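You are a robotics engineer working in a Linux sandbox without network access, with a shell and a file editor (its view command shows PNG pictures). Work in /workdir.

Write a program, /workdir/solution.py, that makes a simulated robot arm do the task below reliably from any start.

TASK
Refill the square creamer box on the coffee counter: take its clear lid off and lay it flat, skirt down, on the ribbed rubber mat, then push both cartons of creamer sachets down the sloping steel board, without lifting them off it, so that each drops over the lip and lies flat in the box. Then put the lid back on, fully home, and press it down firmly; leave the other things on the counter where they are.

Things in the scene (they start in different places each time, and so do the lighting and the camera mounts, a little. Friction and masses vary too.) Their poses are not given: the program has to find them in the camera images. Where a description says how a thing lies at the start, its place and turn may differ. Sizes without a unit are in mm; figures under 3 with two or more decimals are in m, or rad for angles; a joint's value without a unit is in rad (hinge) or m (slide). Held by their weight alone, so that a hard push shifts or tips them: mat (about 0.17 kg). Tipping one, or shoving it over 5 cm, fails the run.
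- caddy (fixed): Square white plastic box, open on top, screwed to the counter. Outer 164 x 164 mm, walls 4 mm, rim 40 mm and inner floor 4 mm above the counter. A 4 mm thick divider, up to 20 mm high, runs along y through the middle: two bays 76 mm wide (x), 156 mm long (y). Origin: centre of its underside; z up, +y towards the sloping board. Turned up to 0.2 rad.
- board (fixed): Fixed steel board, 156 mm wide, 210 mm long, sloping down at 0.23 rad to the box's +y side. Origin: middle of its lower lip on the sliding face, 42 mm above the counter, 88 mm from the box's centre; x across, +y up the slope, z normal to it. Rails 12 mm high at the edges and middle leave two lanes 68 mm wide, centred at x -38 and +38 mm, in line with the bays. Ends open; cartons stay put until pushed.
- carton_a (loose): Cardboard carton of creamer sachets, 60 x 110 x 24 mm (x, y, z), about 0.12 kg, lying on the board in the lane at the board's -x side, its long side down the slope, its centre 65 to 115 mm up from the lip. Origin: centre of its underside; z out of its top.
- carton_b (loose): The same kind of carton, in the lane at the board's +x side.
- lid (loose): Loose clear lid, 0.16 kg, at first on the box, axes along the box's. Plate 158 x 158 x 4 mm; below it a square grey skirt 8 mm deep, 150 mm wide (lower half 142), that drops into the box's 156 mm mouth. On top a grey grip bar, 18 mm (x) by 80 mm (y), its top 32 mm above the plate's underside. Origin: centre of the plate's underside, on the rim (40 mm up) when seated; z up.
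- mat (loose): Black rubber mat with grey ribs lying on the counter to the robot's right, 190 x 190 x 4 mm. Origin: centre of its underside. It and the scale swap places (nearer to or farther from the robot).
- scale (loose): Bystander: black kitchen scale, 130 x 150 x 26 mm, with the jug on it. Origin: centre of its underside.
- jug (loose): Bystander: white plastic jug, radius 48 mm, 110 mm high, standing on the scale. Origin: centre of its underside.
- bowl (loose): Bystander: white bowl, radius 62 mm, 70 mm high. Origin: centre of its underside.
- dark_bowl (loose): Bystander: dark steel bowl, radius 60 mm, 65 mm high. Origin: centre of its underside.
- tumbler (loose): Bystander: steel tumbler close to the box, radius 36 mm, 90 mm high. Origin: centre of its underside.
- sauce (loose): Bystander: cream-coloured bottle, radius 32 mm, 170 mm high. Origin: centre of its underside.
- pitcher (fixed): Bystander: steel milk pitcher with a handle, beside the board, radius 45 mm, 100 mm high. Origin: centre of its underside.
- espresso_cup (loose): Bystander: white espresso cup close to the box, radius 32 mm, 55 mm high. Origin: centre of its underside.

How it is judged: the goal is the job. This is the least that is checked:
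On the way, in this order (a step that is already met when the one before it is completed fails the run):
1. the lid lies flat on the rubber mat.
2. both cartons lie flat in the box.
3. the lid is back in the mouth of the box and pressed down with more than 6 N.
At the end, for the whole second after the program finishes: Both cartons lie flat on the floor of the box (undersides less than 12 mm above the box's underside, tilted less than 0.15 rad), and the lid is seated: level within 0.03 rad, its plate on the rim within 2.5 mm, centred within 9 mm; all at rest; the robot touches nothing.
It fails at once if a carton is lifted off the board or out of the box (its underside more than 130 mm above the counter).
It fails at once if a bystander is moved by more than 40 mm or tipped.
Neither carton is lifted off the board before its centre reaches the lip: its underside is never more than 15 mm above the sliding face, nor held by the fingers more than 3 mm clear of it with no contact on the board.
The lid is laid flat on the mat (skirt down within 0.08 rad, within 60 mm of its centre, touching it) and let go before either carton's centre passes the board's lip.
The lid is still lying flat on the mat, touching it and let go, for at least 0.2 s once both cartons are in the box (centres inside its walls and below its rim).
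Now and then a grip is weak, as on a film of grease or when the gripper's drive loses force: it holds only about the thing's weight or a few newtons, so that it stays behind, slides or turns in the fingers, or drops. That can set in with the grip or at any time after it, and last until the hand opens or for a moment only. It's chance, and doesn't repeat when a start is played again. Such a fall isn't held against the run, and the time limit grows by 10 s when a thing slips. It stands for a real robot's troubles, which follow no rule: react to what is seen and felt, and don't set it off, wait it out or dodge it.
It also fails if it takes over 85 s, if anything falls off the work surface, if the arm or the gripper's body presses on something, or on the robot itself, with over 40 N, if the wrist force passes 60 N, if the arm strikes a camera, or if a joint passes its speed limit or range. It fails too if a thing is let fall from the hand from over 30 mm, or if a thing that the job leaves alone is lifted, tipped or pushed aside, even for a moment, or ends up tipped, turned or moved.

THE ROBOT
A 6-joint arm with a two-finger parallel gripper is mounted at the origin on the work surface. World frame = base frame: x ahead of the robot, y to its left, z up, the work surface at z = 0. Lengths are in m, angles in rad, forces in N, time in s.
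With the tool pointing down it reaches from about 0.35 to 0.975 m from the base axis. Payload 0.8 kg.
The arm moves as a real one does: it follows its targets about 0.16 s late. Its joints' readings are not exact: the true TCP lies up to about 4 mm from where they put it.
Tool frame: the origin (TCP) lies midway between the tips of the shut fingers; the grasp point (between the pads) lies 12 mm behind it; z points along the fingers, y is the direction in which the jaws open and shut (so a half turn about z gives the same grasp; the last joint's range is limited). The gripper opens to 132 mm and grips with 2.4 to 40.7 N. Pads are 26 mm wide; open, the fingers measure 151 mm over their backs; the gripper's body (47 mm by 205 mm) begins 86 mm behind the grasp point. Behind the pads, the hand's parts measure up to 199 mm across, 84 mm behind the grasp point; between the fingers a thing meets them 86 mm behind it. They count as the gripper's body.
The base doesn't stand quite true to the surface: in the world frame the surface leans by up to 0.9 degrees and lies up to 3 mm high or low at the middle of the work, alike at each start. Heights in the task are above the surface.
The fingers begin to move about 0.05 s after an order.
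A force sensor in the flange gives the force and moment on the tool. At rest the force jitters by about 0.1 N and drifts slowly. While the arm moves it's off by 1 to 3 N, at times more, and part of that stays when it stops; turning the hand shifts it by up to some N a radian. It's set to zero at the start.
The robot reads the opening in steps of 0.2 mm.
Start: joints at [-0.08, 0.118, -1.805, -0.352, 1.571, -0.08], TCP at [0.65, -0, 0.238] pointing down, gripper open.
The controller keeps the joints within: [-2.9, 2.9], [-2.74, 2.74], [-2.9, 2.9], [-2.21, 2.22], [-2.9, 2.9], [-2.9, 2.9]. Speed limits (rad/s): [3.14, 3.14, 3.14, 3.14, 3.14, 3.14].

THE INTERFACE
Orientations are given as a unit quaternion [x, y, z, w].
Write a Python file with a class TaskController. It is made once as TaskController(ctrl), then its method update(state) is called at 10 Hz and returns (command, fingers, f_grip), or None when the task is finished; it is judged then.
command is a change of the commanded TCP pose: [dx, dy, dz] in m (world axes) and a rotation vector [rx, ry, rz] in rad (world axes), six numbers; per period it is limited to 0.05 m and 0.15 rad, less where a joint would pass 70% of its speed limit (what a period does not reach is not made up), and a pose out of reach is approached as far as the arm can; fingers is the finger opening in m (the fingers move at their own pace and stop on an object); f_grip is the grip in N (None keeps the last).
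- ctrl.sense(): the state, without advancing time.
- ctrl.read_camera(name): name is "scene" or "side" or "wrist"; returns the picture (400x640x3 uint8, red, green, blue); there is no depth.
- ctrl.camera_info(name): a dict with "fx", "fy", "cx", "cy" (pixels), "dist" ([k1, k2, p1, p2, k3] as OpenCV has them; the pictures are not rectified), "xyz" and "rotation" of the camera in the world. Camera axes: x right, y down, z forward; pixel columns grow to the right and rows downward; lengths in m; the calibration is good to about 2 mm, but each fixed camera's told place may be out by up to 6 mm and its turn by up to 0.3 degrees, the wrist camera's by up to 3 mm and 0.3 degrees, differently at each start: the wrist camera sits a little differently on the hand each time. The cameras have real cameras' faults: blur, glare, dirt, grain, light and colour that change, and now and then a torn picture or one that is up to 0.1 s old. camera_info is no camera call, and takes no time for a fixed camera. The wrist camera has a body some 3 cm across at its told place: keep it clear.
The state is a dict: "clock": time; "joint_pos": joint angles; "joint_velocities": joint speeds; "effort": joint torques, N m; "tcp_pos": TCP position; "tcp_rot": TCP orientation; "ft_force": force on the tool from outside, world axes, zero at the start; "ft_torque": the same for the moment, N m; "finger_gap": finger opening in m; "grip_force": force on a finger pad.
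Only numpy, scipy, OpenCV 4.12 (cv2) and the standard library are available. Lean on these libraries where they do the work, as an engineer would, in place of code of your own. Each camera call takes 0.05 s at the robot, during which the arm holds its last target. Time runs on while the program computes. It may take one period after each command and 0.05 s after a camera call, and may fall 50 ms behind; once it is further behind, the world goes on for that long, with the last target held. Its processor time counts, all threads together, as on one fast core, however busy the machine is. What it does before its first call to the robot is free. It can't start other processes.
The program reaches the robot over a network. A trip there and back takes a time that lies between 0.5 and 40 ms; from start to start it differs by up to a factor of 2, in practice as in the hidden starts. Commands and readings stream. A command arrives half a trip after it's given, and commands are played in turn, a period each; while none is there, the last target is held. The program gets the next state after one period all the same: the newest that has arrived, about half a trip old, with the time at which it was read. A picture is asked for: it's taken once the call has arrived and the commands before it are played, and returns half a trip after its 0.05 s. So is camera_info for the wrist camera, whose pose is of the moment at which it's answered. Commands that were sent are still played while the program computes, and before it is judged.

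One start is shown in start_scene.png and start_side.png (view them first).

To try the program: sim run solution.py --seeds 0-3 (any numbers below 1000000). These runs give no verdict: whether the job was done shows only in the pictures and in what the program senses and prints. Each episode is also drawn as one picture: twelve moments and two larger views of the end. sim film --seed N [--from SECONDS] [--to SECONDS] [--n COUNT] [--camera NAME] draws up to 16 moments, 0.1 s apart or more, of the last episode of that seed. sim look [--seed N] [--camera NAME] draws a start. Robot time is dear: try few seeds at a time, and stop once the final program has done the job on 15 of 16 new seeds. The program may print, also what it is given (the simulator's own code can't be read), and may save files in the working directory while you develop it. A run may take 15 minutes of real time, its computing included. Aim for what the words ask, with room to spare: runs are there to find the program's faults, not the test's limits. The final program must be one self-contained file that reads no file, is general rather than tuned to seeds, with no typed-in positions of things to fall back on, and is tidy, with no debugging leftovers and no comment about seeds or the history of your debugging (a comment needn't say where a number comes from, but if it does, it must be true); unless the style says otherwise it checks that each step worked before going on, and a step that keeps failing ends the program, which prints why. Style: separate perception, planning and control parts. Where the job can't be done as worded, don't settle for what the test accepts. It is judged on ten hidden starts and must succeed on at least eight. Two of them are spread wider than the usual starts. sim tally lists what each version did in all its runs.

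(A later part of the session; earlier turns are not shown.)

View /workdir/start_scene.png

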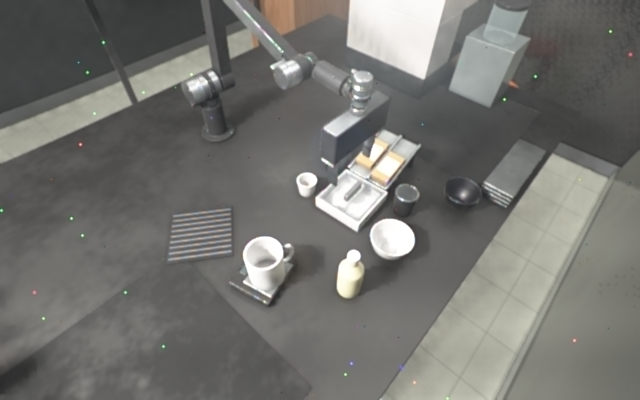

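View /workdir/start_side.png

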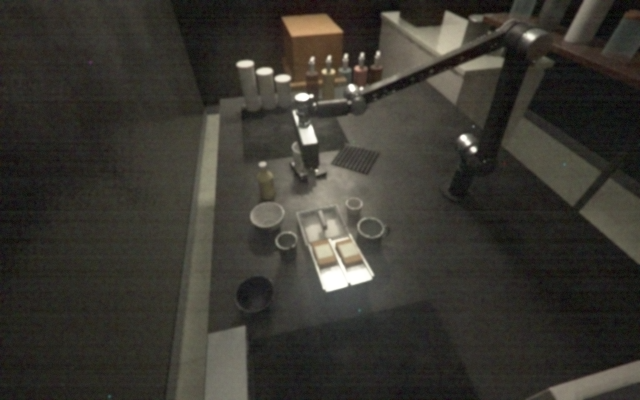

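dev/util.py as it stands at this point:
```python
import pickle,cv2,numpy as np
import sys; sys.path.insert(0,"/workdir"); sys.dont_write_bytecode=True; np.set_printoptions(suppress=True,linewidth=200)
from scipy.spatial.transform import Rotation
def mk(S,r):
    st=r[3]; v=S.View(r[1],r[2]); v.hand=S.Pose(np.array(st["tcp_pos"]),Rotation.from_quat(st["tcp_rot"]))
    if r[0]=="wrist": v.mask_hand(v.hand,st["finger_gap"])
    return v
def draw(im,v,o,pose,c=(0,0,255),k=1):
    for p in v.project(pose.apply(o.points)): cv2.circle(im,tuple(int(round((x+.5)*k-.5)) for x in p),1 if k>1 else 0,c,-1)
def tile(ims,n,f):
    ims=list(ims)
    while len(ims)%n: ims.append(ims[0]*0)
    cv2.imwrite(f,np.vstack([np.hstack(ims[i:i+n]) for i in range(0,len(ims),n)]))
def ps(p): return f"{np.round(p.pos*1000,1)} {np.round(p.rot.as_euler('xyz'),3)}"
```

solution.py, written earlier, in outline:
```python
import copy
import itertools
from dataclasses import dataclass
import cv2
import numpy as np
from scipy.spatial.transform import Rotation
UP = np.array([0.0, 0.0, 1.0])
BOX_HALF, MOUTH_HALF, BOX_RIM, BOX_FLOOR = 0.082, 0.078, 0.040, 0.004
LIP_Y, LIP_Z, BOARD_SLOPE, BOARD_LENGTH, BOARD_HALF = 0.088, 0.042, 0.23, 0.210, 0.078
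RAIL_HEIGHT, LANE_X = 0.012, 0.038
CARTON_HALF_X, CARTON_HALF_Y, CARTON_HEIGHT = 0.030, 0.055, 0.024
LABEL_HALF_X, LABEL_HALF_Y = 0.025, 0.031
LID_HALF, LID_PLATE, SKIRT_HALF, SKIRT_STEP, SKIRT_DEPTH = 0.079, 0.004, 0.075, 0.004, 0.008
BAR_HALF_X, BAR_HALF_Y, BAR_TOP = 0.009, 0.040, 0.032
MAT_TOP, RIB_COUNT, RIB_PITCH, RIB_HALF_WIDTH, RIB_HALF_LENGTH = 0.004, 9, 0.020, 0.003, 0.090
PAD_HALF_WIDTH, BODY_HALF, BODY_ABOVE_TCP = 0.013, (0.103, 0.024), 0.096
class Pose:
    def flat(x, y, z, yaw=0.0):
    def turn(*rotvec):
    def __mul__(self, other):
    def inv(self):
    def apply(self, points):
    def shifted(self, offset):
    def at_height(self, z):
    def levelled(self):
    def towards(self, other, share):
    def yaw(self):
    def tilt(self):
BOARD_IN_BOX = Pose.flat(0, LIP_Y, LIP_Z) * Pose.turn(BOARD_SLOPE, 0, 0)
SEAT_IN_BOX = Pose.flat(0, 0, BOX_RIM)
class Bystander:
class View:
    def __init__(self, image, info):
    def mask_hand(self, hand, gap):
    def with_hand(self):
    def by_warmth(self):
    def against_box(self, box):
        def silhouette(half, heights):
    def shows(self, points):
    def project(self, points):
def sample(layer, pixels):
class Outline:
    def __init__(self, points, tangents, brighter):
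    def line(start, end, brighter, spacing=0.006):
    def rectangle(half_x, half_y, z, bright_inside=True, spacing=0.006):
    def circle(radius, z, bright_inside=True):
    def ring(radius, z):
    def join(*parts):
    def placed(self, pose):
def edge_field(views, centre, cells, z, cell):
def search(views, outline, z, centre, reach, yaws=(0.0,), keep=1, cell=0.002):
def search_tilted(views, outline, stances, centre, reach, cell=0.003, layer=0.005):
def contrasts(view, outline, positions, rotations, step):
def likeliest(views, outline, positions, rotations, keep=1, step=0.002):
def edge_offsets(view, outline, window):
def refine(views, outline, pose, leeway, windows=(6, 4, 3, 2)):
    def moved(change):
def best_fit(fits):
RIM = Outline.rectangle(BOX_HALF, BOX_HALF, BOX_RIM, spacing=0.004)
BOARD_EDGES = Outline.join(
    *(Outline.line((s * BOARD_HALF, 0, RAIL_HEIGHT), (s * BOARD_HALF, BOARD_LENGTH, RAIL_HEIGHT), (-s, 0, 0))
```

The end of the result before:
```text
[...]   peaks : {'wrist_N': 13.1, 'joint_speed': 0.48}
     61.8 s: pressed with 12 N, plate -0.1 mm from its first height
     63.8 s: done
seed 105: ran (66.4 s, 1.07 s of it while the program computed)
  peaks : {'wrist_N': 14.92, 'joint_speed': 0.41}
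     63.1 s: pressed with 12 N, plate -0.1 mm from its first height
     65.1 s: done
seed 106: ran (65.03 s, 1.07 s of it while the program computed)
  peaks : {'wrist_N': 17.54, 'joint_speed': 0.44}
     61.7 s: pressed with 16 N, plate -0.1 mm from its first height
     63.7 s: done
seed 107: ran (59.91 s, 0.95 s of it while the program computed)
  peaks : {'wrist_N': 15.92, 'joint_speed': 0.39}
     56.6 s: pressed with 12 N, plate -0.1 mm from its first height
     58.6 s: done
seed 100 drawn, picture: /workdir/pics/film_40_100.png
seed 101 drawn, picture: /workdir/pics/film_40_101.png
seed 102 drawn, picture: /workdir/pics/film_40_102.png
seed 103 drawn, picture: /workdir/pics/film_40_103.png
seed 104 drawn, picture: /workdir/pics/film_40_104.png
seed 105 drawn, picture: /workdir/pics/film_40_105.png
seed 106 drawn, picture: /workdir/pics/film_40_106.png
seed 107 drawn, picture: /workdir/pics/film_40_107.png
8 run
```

```bash
cd /workdir; sim run solution.py --seeds 108-115 | grep -v -e 'printed:' -e ': worked' | sed 's/(forces smoothed.*limit)//'; python3 - <<'E'
import cv2,glob,numpy as np
W=[];S=[]
for s in range(100,116):
    im=cv2.imread(glob.glob(f'pics/film_*_{s}.png')[0]); w=im[675:1125,:600].copy(); cv2.putText(w,str(s),(500,30),0,1,(0,255,255),2); W.append(cv2.resize(w,(480,360)))
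    a=im[0:225,0:300][40:190,50:260]; b=im[450:675,900:1200][40:190,50:260]; m=im[225:450,600:900][40:190,50:260]
    S.append(cv2.resize(np.hstack([a,m,b]),None,fx=1.5,fy=1.5))
cv2.imwrite('pics/ends.png',np.vstack([np.hstack(W[i:i+4]) for i in range(0,16,4)]))
cv2.imwrite('pics/ba.png',np.vstack([np.hstack(S[i:i+2]) for i in range(0,16,2)]))
E
```

View /workdir/pics/ends.png

View /workdir/pics/ba.png

```text
seed 108: ran (63.46 s, 1.08 s of it while the program computed)
  peaks : {'wrist_N': 14.71, 'joint_speed': 0.42}
     60.1 s: pressed with 14 N, plate +0.0 mm from its first height
     62.1 s: done
seed 109: ran (64.39 s, 0.97 s of it while the program computed)
  peaks : {'wrist_N': 14.01, 'joint_speed': 0.48}
     61.1 s: pressed with 12 N, plate -0.2 mm from its first height
     63.1 s: done
seed 110: ran (62.18 s, 0.97 s of it while the program computed)
  peaks : {'wrist_N': 16.13, 'joint_speed': 0.45}
     58.9 s: pressed with 13 N, plate -0.1 mm from its first height
     60.9 s: done
seed 111: ran (60.0 s, 1.02 s of it while the program computed)
  peaks : {'wrist_N': 21.35, 'joint_speed': 0.47}
     56.7 s: pressed with 18 N, plate -0.2 mm from its first height
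     58.7 s: done
seed 112: ran (60.28 s, 0.91 s of it while the program computed)
  peaks : {'wrist_N': 14.78, 'joint_speed': 0.41}
     57.0 s: pressed with 12 N, plate -0.2 mm from its first height
     59.0 s: done
seed 113: ran (60.43 s, 0.94 s of it while the program computed)
  peaks : {'wrist_N': 13.66, 'joint_speed': 0.38}
     57.0 s: pressed with 12 N, plate -0.1 mm from its first height
     59.1 s: done
seed 114: ran (64.93 s, 1.07 s of it while the program computed)
  peaks : {'wrist_N': 18.98, 'joint_speed': 0.37}
     61.6 s: pressed with 16 N, plate -0.3 mm from its first height
     63.6 s: done
seed 115: ran (65.01 s, 1.04 s of it while the program computed)
  peaks : {'wrist_N': 22.55, 'joint_speed': 0.42}
     61.7 s: pressed with 19 N, plate -0.2 mm from its first height
     63.7 s: done
seed 108 drawn, picture: /workdir/pics/film_48_108.png
seed 109 drawn, picture: /workdir/pics/film_48_109.png
seed 110 drawn, picture: /workdir/pics/film_48_110.png
seed 111 drawn, picture: /workdir/pics/film_48_111.png
seed 112 drawn, picture: /workdir/pics/film_48_112.png
seed 113 drawn, picture: /workdir/pics/film_48_113.png
seed 114 drawn, picture: /workdir/pics/film_48_114.png
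seed 115 drawn, picture: /workdir/pics/film_48_115.png
8 run
```

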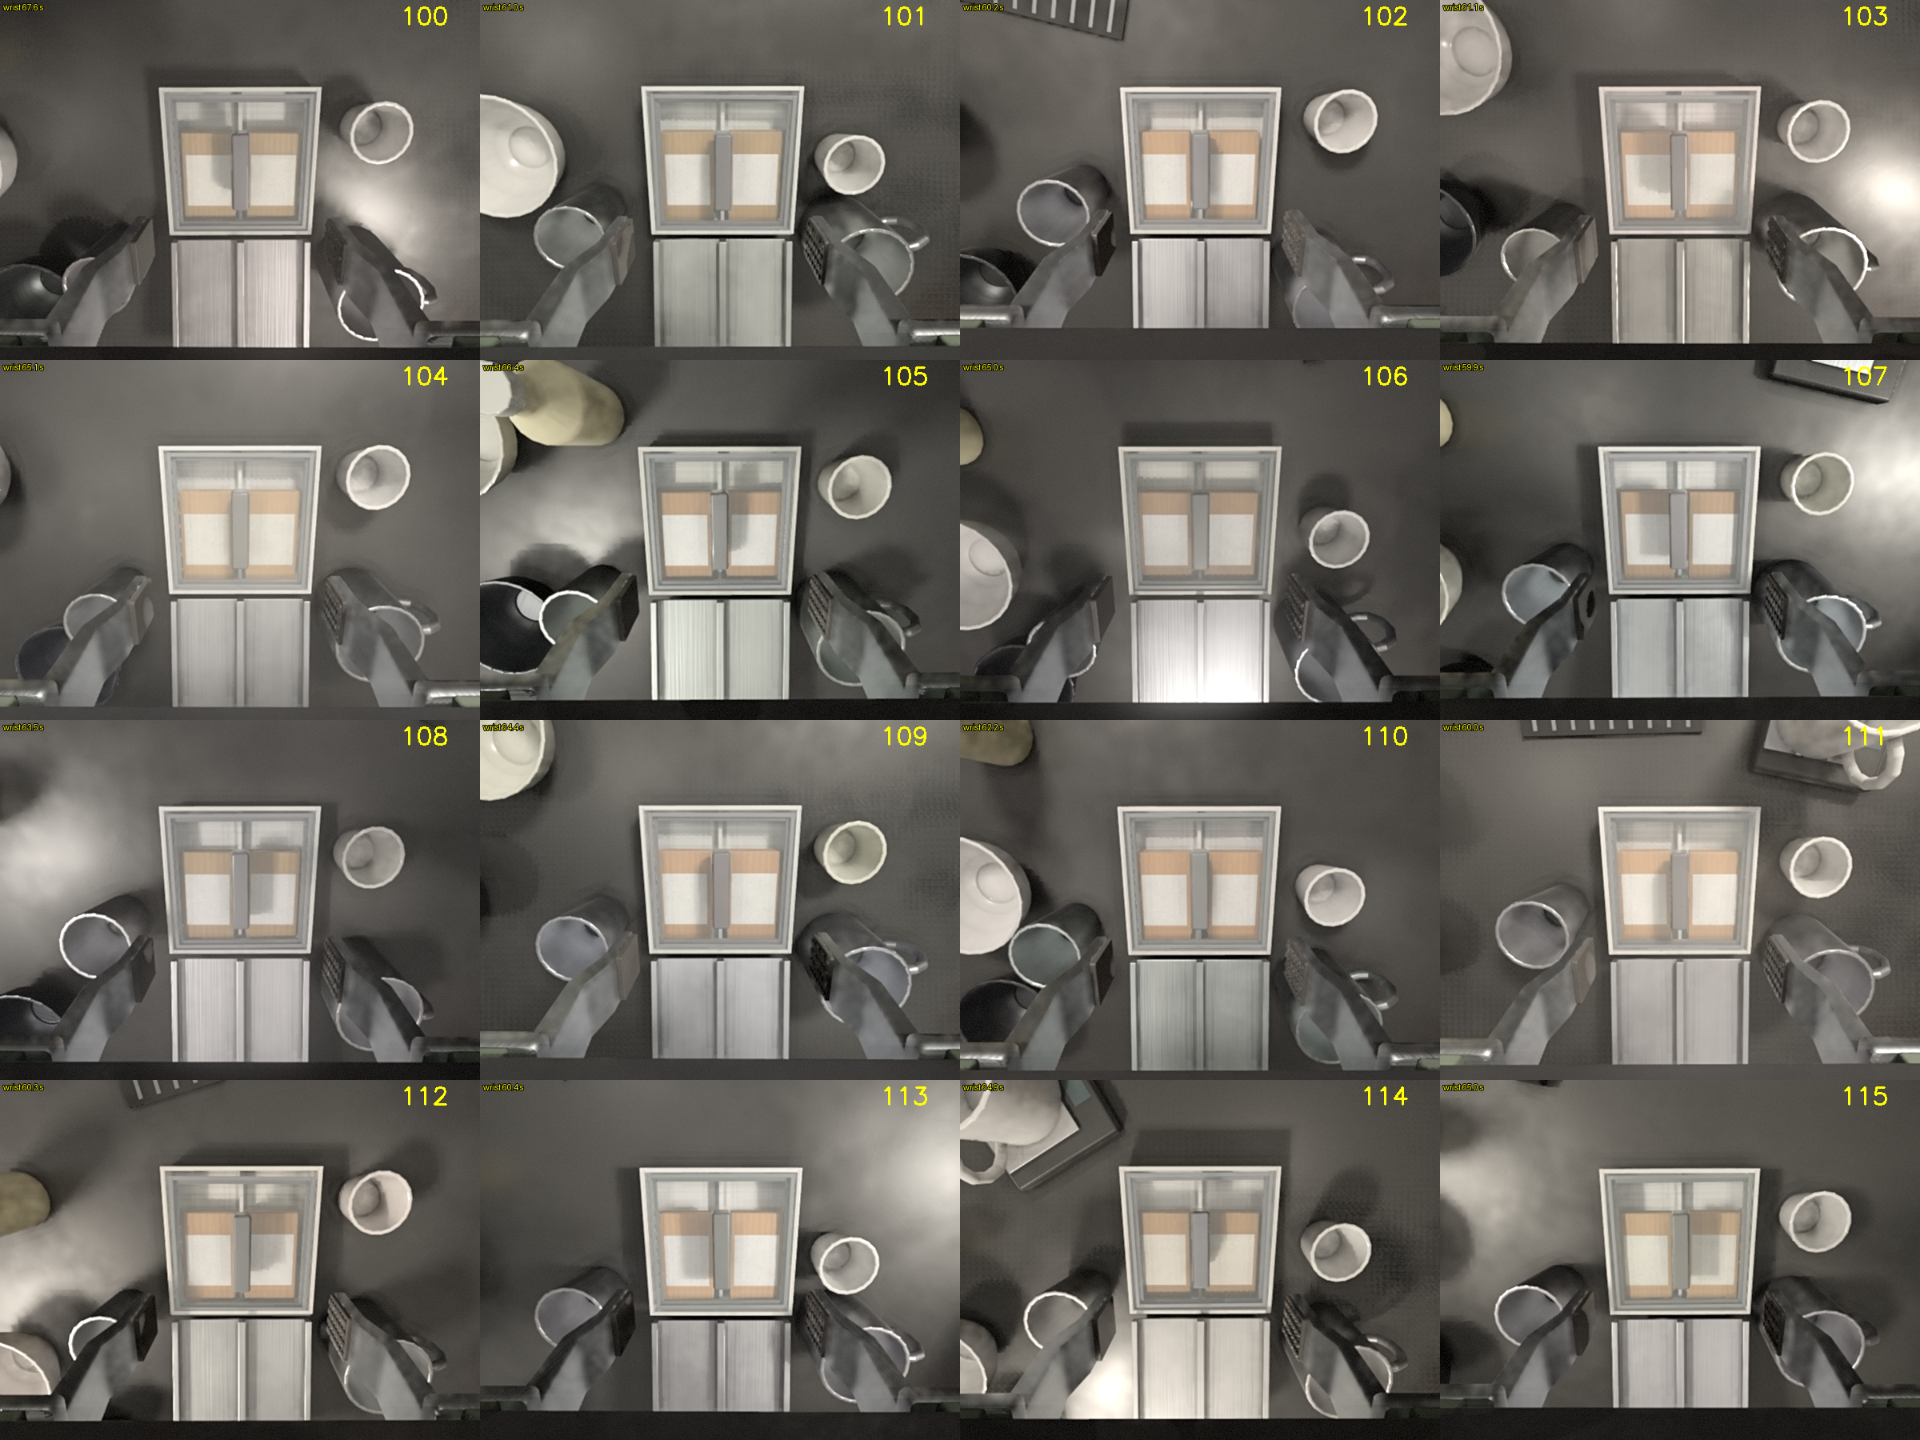

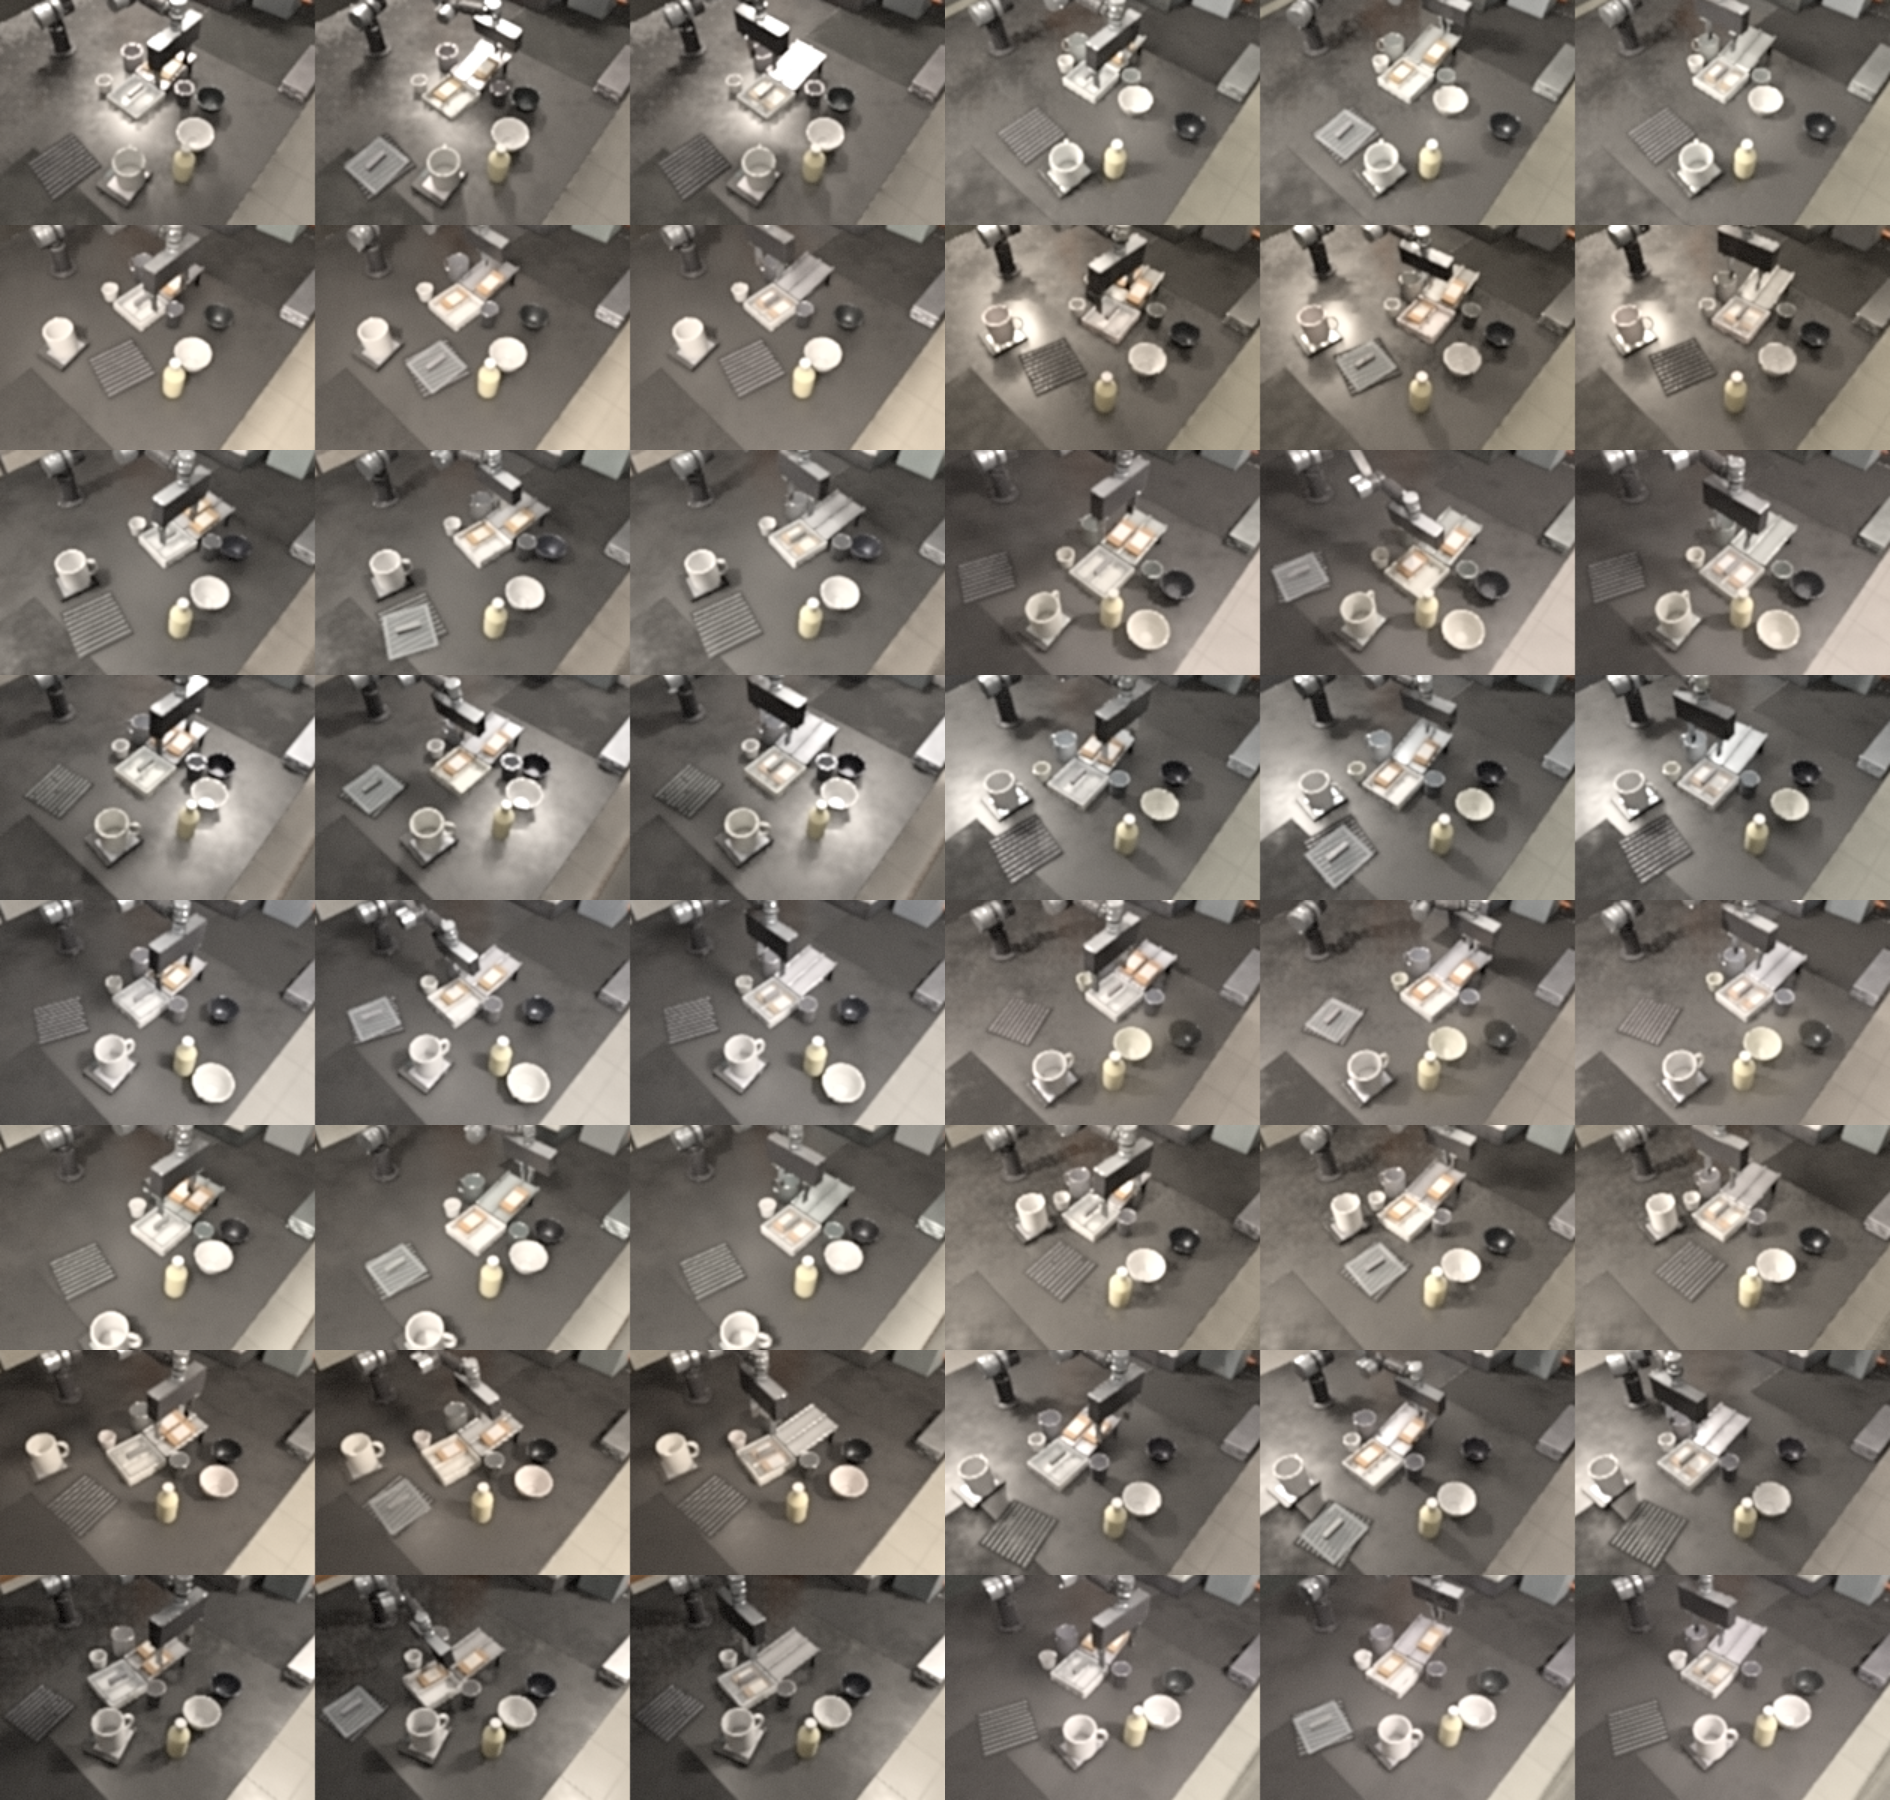

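```bash
cd /workdir/dev; cat > mock.py <<'E'
from util import *
import solution as S
P=S.Pose
def run(name,drops):
    box=P.flat(.53,.02,0,.1); mat=P.flat(.45,-.3,0,-.2); seat=box*S.SEAT_IN_BOX
    W=dict(hand=P.flat(.65,0,.238)*S.HAND_DOWN,lid=seat,held=None,gap=.132,f=0.,t=0.,n=0,looks=0); cmd=W['hand']
    class C:
        def sense(s): return dict(clock=W['t'],tcp_pos=W['hand'].pos,tcp_rot=W['hand'].rot.as_quat(),ft_force=[0,0,W['f']],finger_gap=W['gap'],grip_force=34.*(W['held'] is not None))
        def read_camera(s,n): return np.zeros((400,640,3),'u1')
        def camera_info(s,n): return dict(xyz=W['hand'].pos+(0,0,.3),rotation=[1,0,0,0],fx=300,fy=300,cx=320,cy=200,dist=[0]*5)
    S.find_mat=lambda *a:(1,mat); S.find_box=S.measure_box=lambda *a:(1,box); S.find_bystanders=lambda *a:[S.Bystander(np.array([.7,-.3]),.085,.136)]
    S.measure_held_lid=lambda *a:(1,W['held']); S.measure_lid_on_mat=S.find_fallen_lid=lambda *a:(.8,W['lid'])
    def fc(v,b,l): W['looks']+=1; return 1,(S.BOARD_IN_BOX*P.flat(l,.09,0) if W['looks']<3 else P.flat(l,.02,.004))
    S.find_carton=fc
    c=C(); tc=S.TaskController(c); print('==',name)
    while (o:=tc.update(c.sense())) is not None:
        d,op,_=o; assert np.linalg.norm(d[:3])<.05 and np.linalg.norm(d[3:])<.15,d
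        cmd=P(cmd.pos+d[:3],Rotation.from_rotvec(d[3:])*cmd.rot); W['t']+=.1; pen=0; lid=W['lid']
        if W['held'] is not None:
            l=cmd*W['held']; pen=(.04 if S.lies_on_box(l,box) else .012)-l.pos[2]
        elif np.abs(lid.inv().apply(cmd.pos)[:2]).max()<.07: pen=.004-lid.inv().apply(cmd.pos)[2]
        pen=max(pen,0); W['f']=pen*4000; W['hand']=cmd.shifted(pen*S.UP); loc=lid.inv().apply(W['hand'].pos)
        on=np.abs(loc[:2]).max()<.03 and loc[2]<.03
        W['gap']=max(W['gap']+np.clip(op-W['gap'],-.02,.02),.018 if on or W['held'] is not None else 0)
        if W['held'] is not None:
            W['lid']=W['hand']*W['held']
            if op>.02: W['held']=None
            elif W['lid'].pos[2]>.11 and W['n'] in drops: W['held']=None; W['lid']=drops.pop(W['n'])(box,mat)
        elif on and op==0 and W['gap']<=.018: W['held']=W['hand'].inv()*lid; W['n']+=1
    print('lid from seat',ps(seat.inv()*W['lid']))
onbox=lambda b,m:b*P.flat(.006,-.01,.045,.08); lean=lambda b,m:b*P.flat(0,-.1,.037)*P.turn(.43,0,0); onmat=lambda b,m:m*P.flat(.01,0,.012,.1); counter=lambda b,m:b*P.flat(0,-.18,.008)
run('box, counter',{1:onbox,3:counter}); run('lean, box',{1:lean,3:onbox}); run('mat, mat',{1:onmat,2:onmat})
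E
python3 mock.py; cd ..; sim film --seed 115 --from 32 --to 36 --n 12 --camera wrist; sim tally; grep -n -i -E 'seed|open\(|debug' solution.py; rm -rf __pycache__
```

```text
== box, counter
  8.2 s: feeling the lid: worked
 10.1 s: laying the lid on the mat: the lid slipped out of the fingers
 26.6 s: laying the lid on the mat: worked
 45.8 s: pushing the cartons in: worked
 50.8 s: putting the lid back: the lid slipped out of the fingers
 68.8 s: pressed with 12 N, plate +1.0 mm from its first height
 70.5 s: putting the lid back: worked
 70.5 s: done
lid from seat [0. 0. 1.] [ 0.  0. -0.]
== lean, box
  8.2 s: feeling the lid: worked
 10.1 s: laying the lid on the mat: the lid slipped out of the fingers
 26.4 s: laying the lid on the mat: worked
 45.6 s: pushing the cartons in: worked
 50.6 s: putting the lid back: the lid slipped out of the fingers
 68.8 s: pressed with 12 N, plate +1.0 mm from its first height
 70.5 s: putting the lid back: worked
 70.5 s: done
lid from seat [0. 0. 1.] [-0.  0. -0.]
== mat, mat
  8.2 s: feeling the lid: worked
 10.1 s: laying the lid on the mat: the lid slipped out of the fingers
 13.7 s: laying the lid on the mat: worked
 32.1 s: pushing the cartons in: worked
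 37.1 s: putting the lid back: the lid slipped out of the fingers
 55.1 s: pressed with 12 N, plate +1.0 mm from its first height
 56.8 s: putting the lid back: worked
 56.8 s: done
lid from seat [0. 0. 1.] [0. 0. 0.]
picture: /workdir/pics/part_1_115.png
versions 1-2: 9 runs
version 3, dev/v1.py: 1 runs, on seeds 2; peak wrist force 33 N, highest fall 4 mm, largest shift of a thing to be left alone 0 mm
version 4, dev/v.py: 4 runs, on seeds 0-1,3-4; peak wrist force 17 N, highest fall 7 mm, largest shift of a thing to be left alone 0 mm
version 5, dev/v.py: 2 runs, on seeds 5-6; peak wrist force 35 N, highest fall 78 mm, largest shift of a thing to be left alone 0 mm
version 6, dev/v.py: 2 runs, on seeds 4,7; peak wrist force 34 N, highest fall 58 mm, largest shift of a thing to be left alone 0 mm
version 7, dev/v.py: 2 runs, on seeds 8-9; peak wrist force 13 N, highest fall 138 mm, largest shift of a thing to be left alone 1 mm
version 8, dev/v.py: 4 runs, on seeds 10-13; peak wrist force 17 N, highest fall 6 mm, largest shift of a thing to be left alone 0 mm
version 9, dev/v.py: 1 runs, on seeds 14; peak wrist force 15 N, highest fall 7 mm, largest shift of a thing to be left alone 0 mm
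version 10, dev/v.py: 1 runs, on seeds 15; peak wrist force 33 N, highest fall 6 mm, largest shift of a thing to be left alone 0 mm
version 11, dev/v.py: 1 runs, on seeds 16; peak wrist force 13 N, highest fall 0 mm, largest shift of a thing to be left alone 0 mm
version 12, dev/v.py: 1 runs, on seeds 16; peak wrist force 14 N, highest fall 4 mm, largest shift of a thing to be left alone 0 mm
version 13, dev/v.py: 4 runs, on seeds 17-20; peak wrist force 16 N, highest fall 6 mm, largest shift of a thing to be left alone 0 mm
version 14, solution.py as it stands: 16 runs, on seeds 100-115; peak wrist force 23 N, highest fall 7 mm, largest shift of a thing to be left alone 0 mm
```

View /workdir/pics/part_1_115.png

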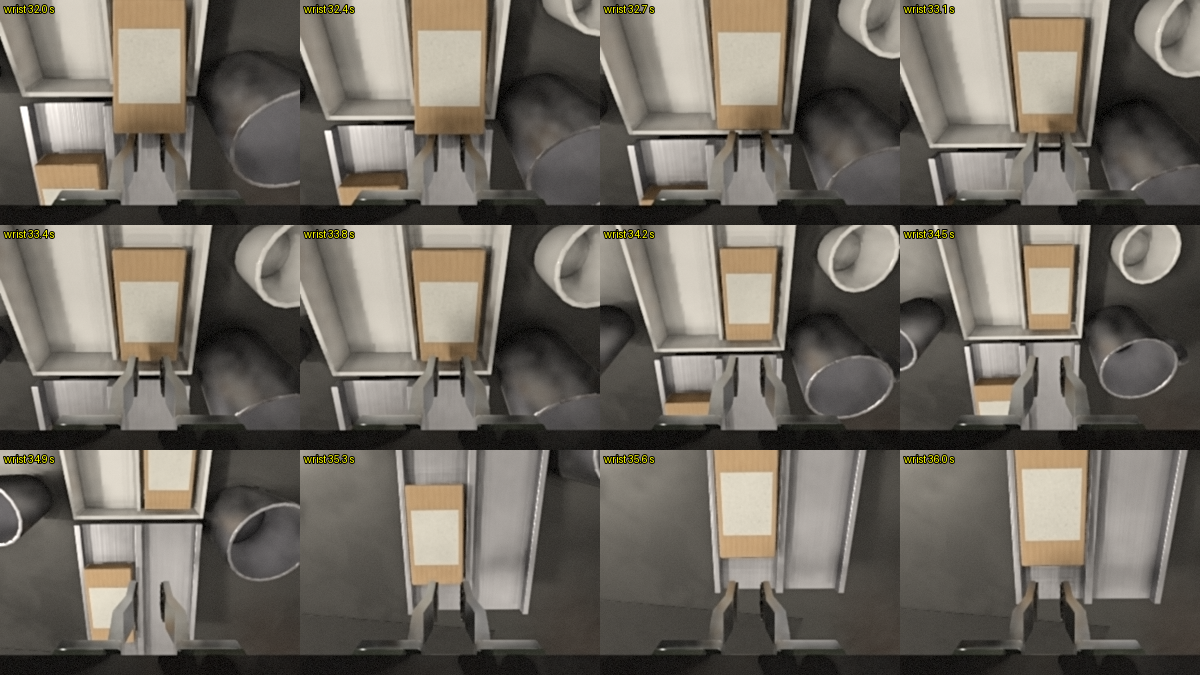

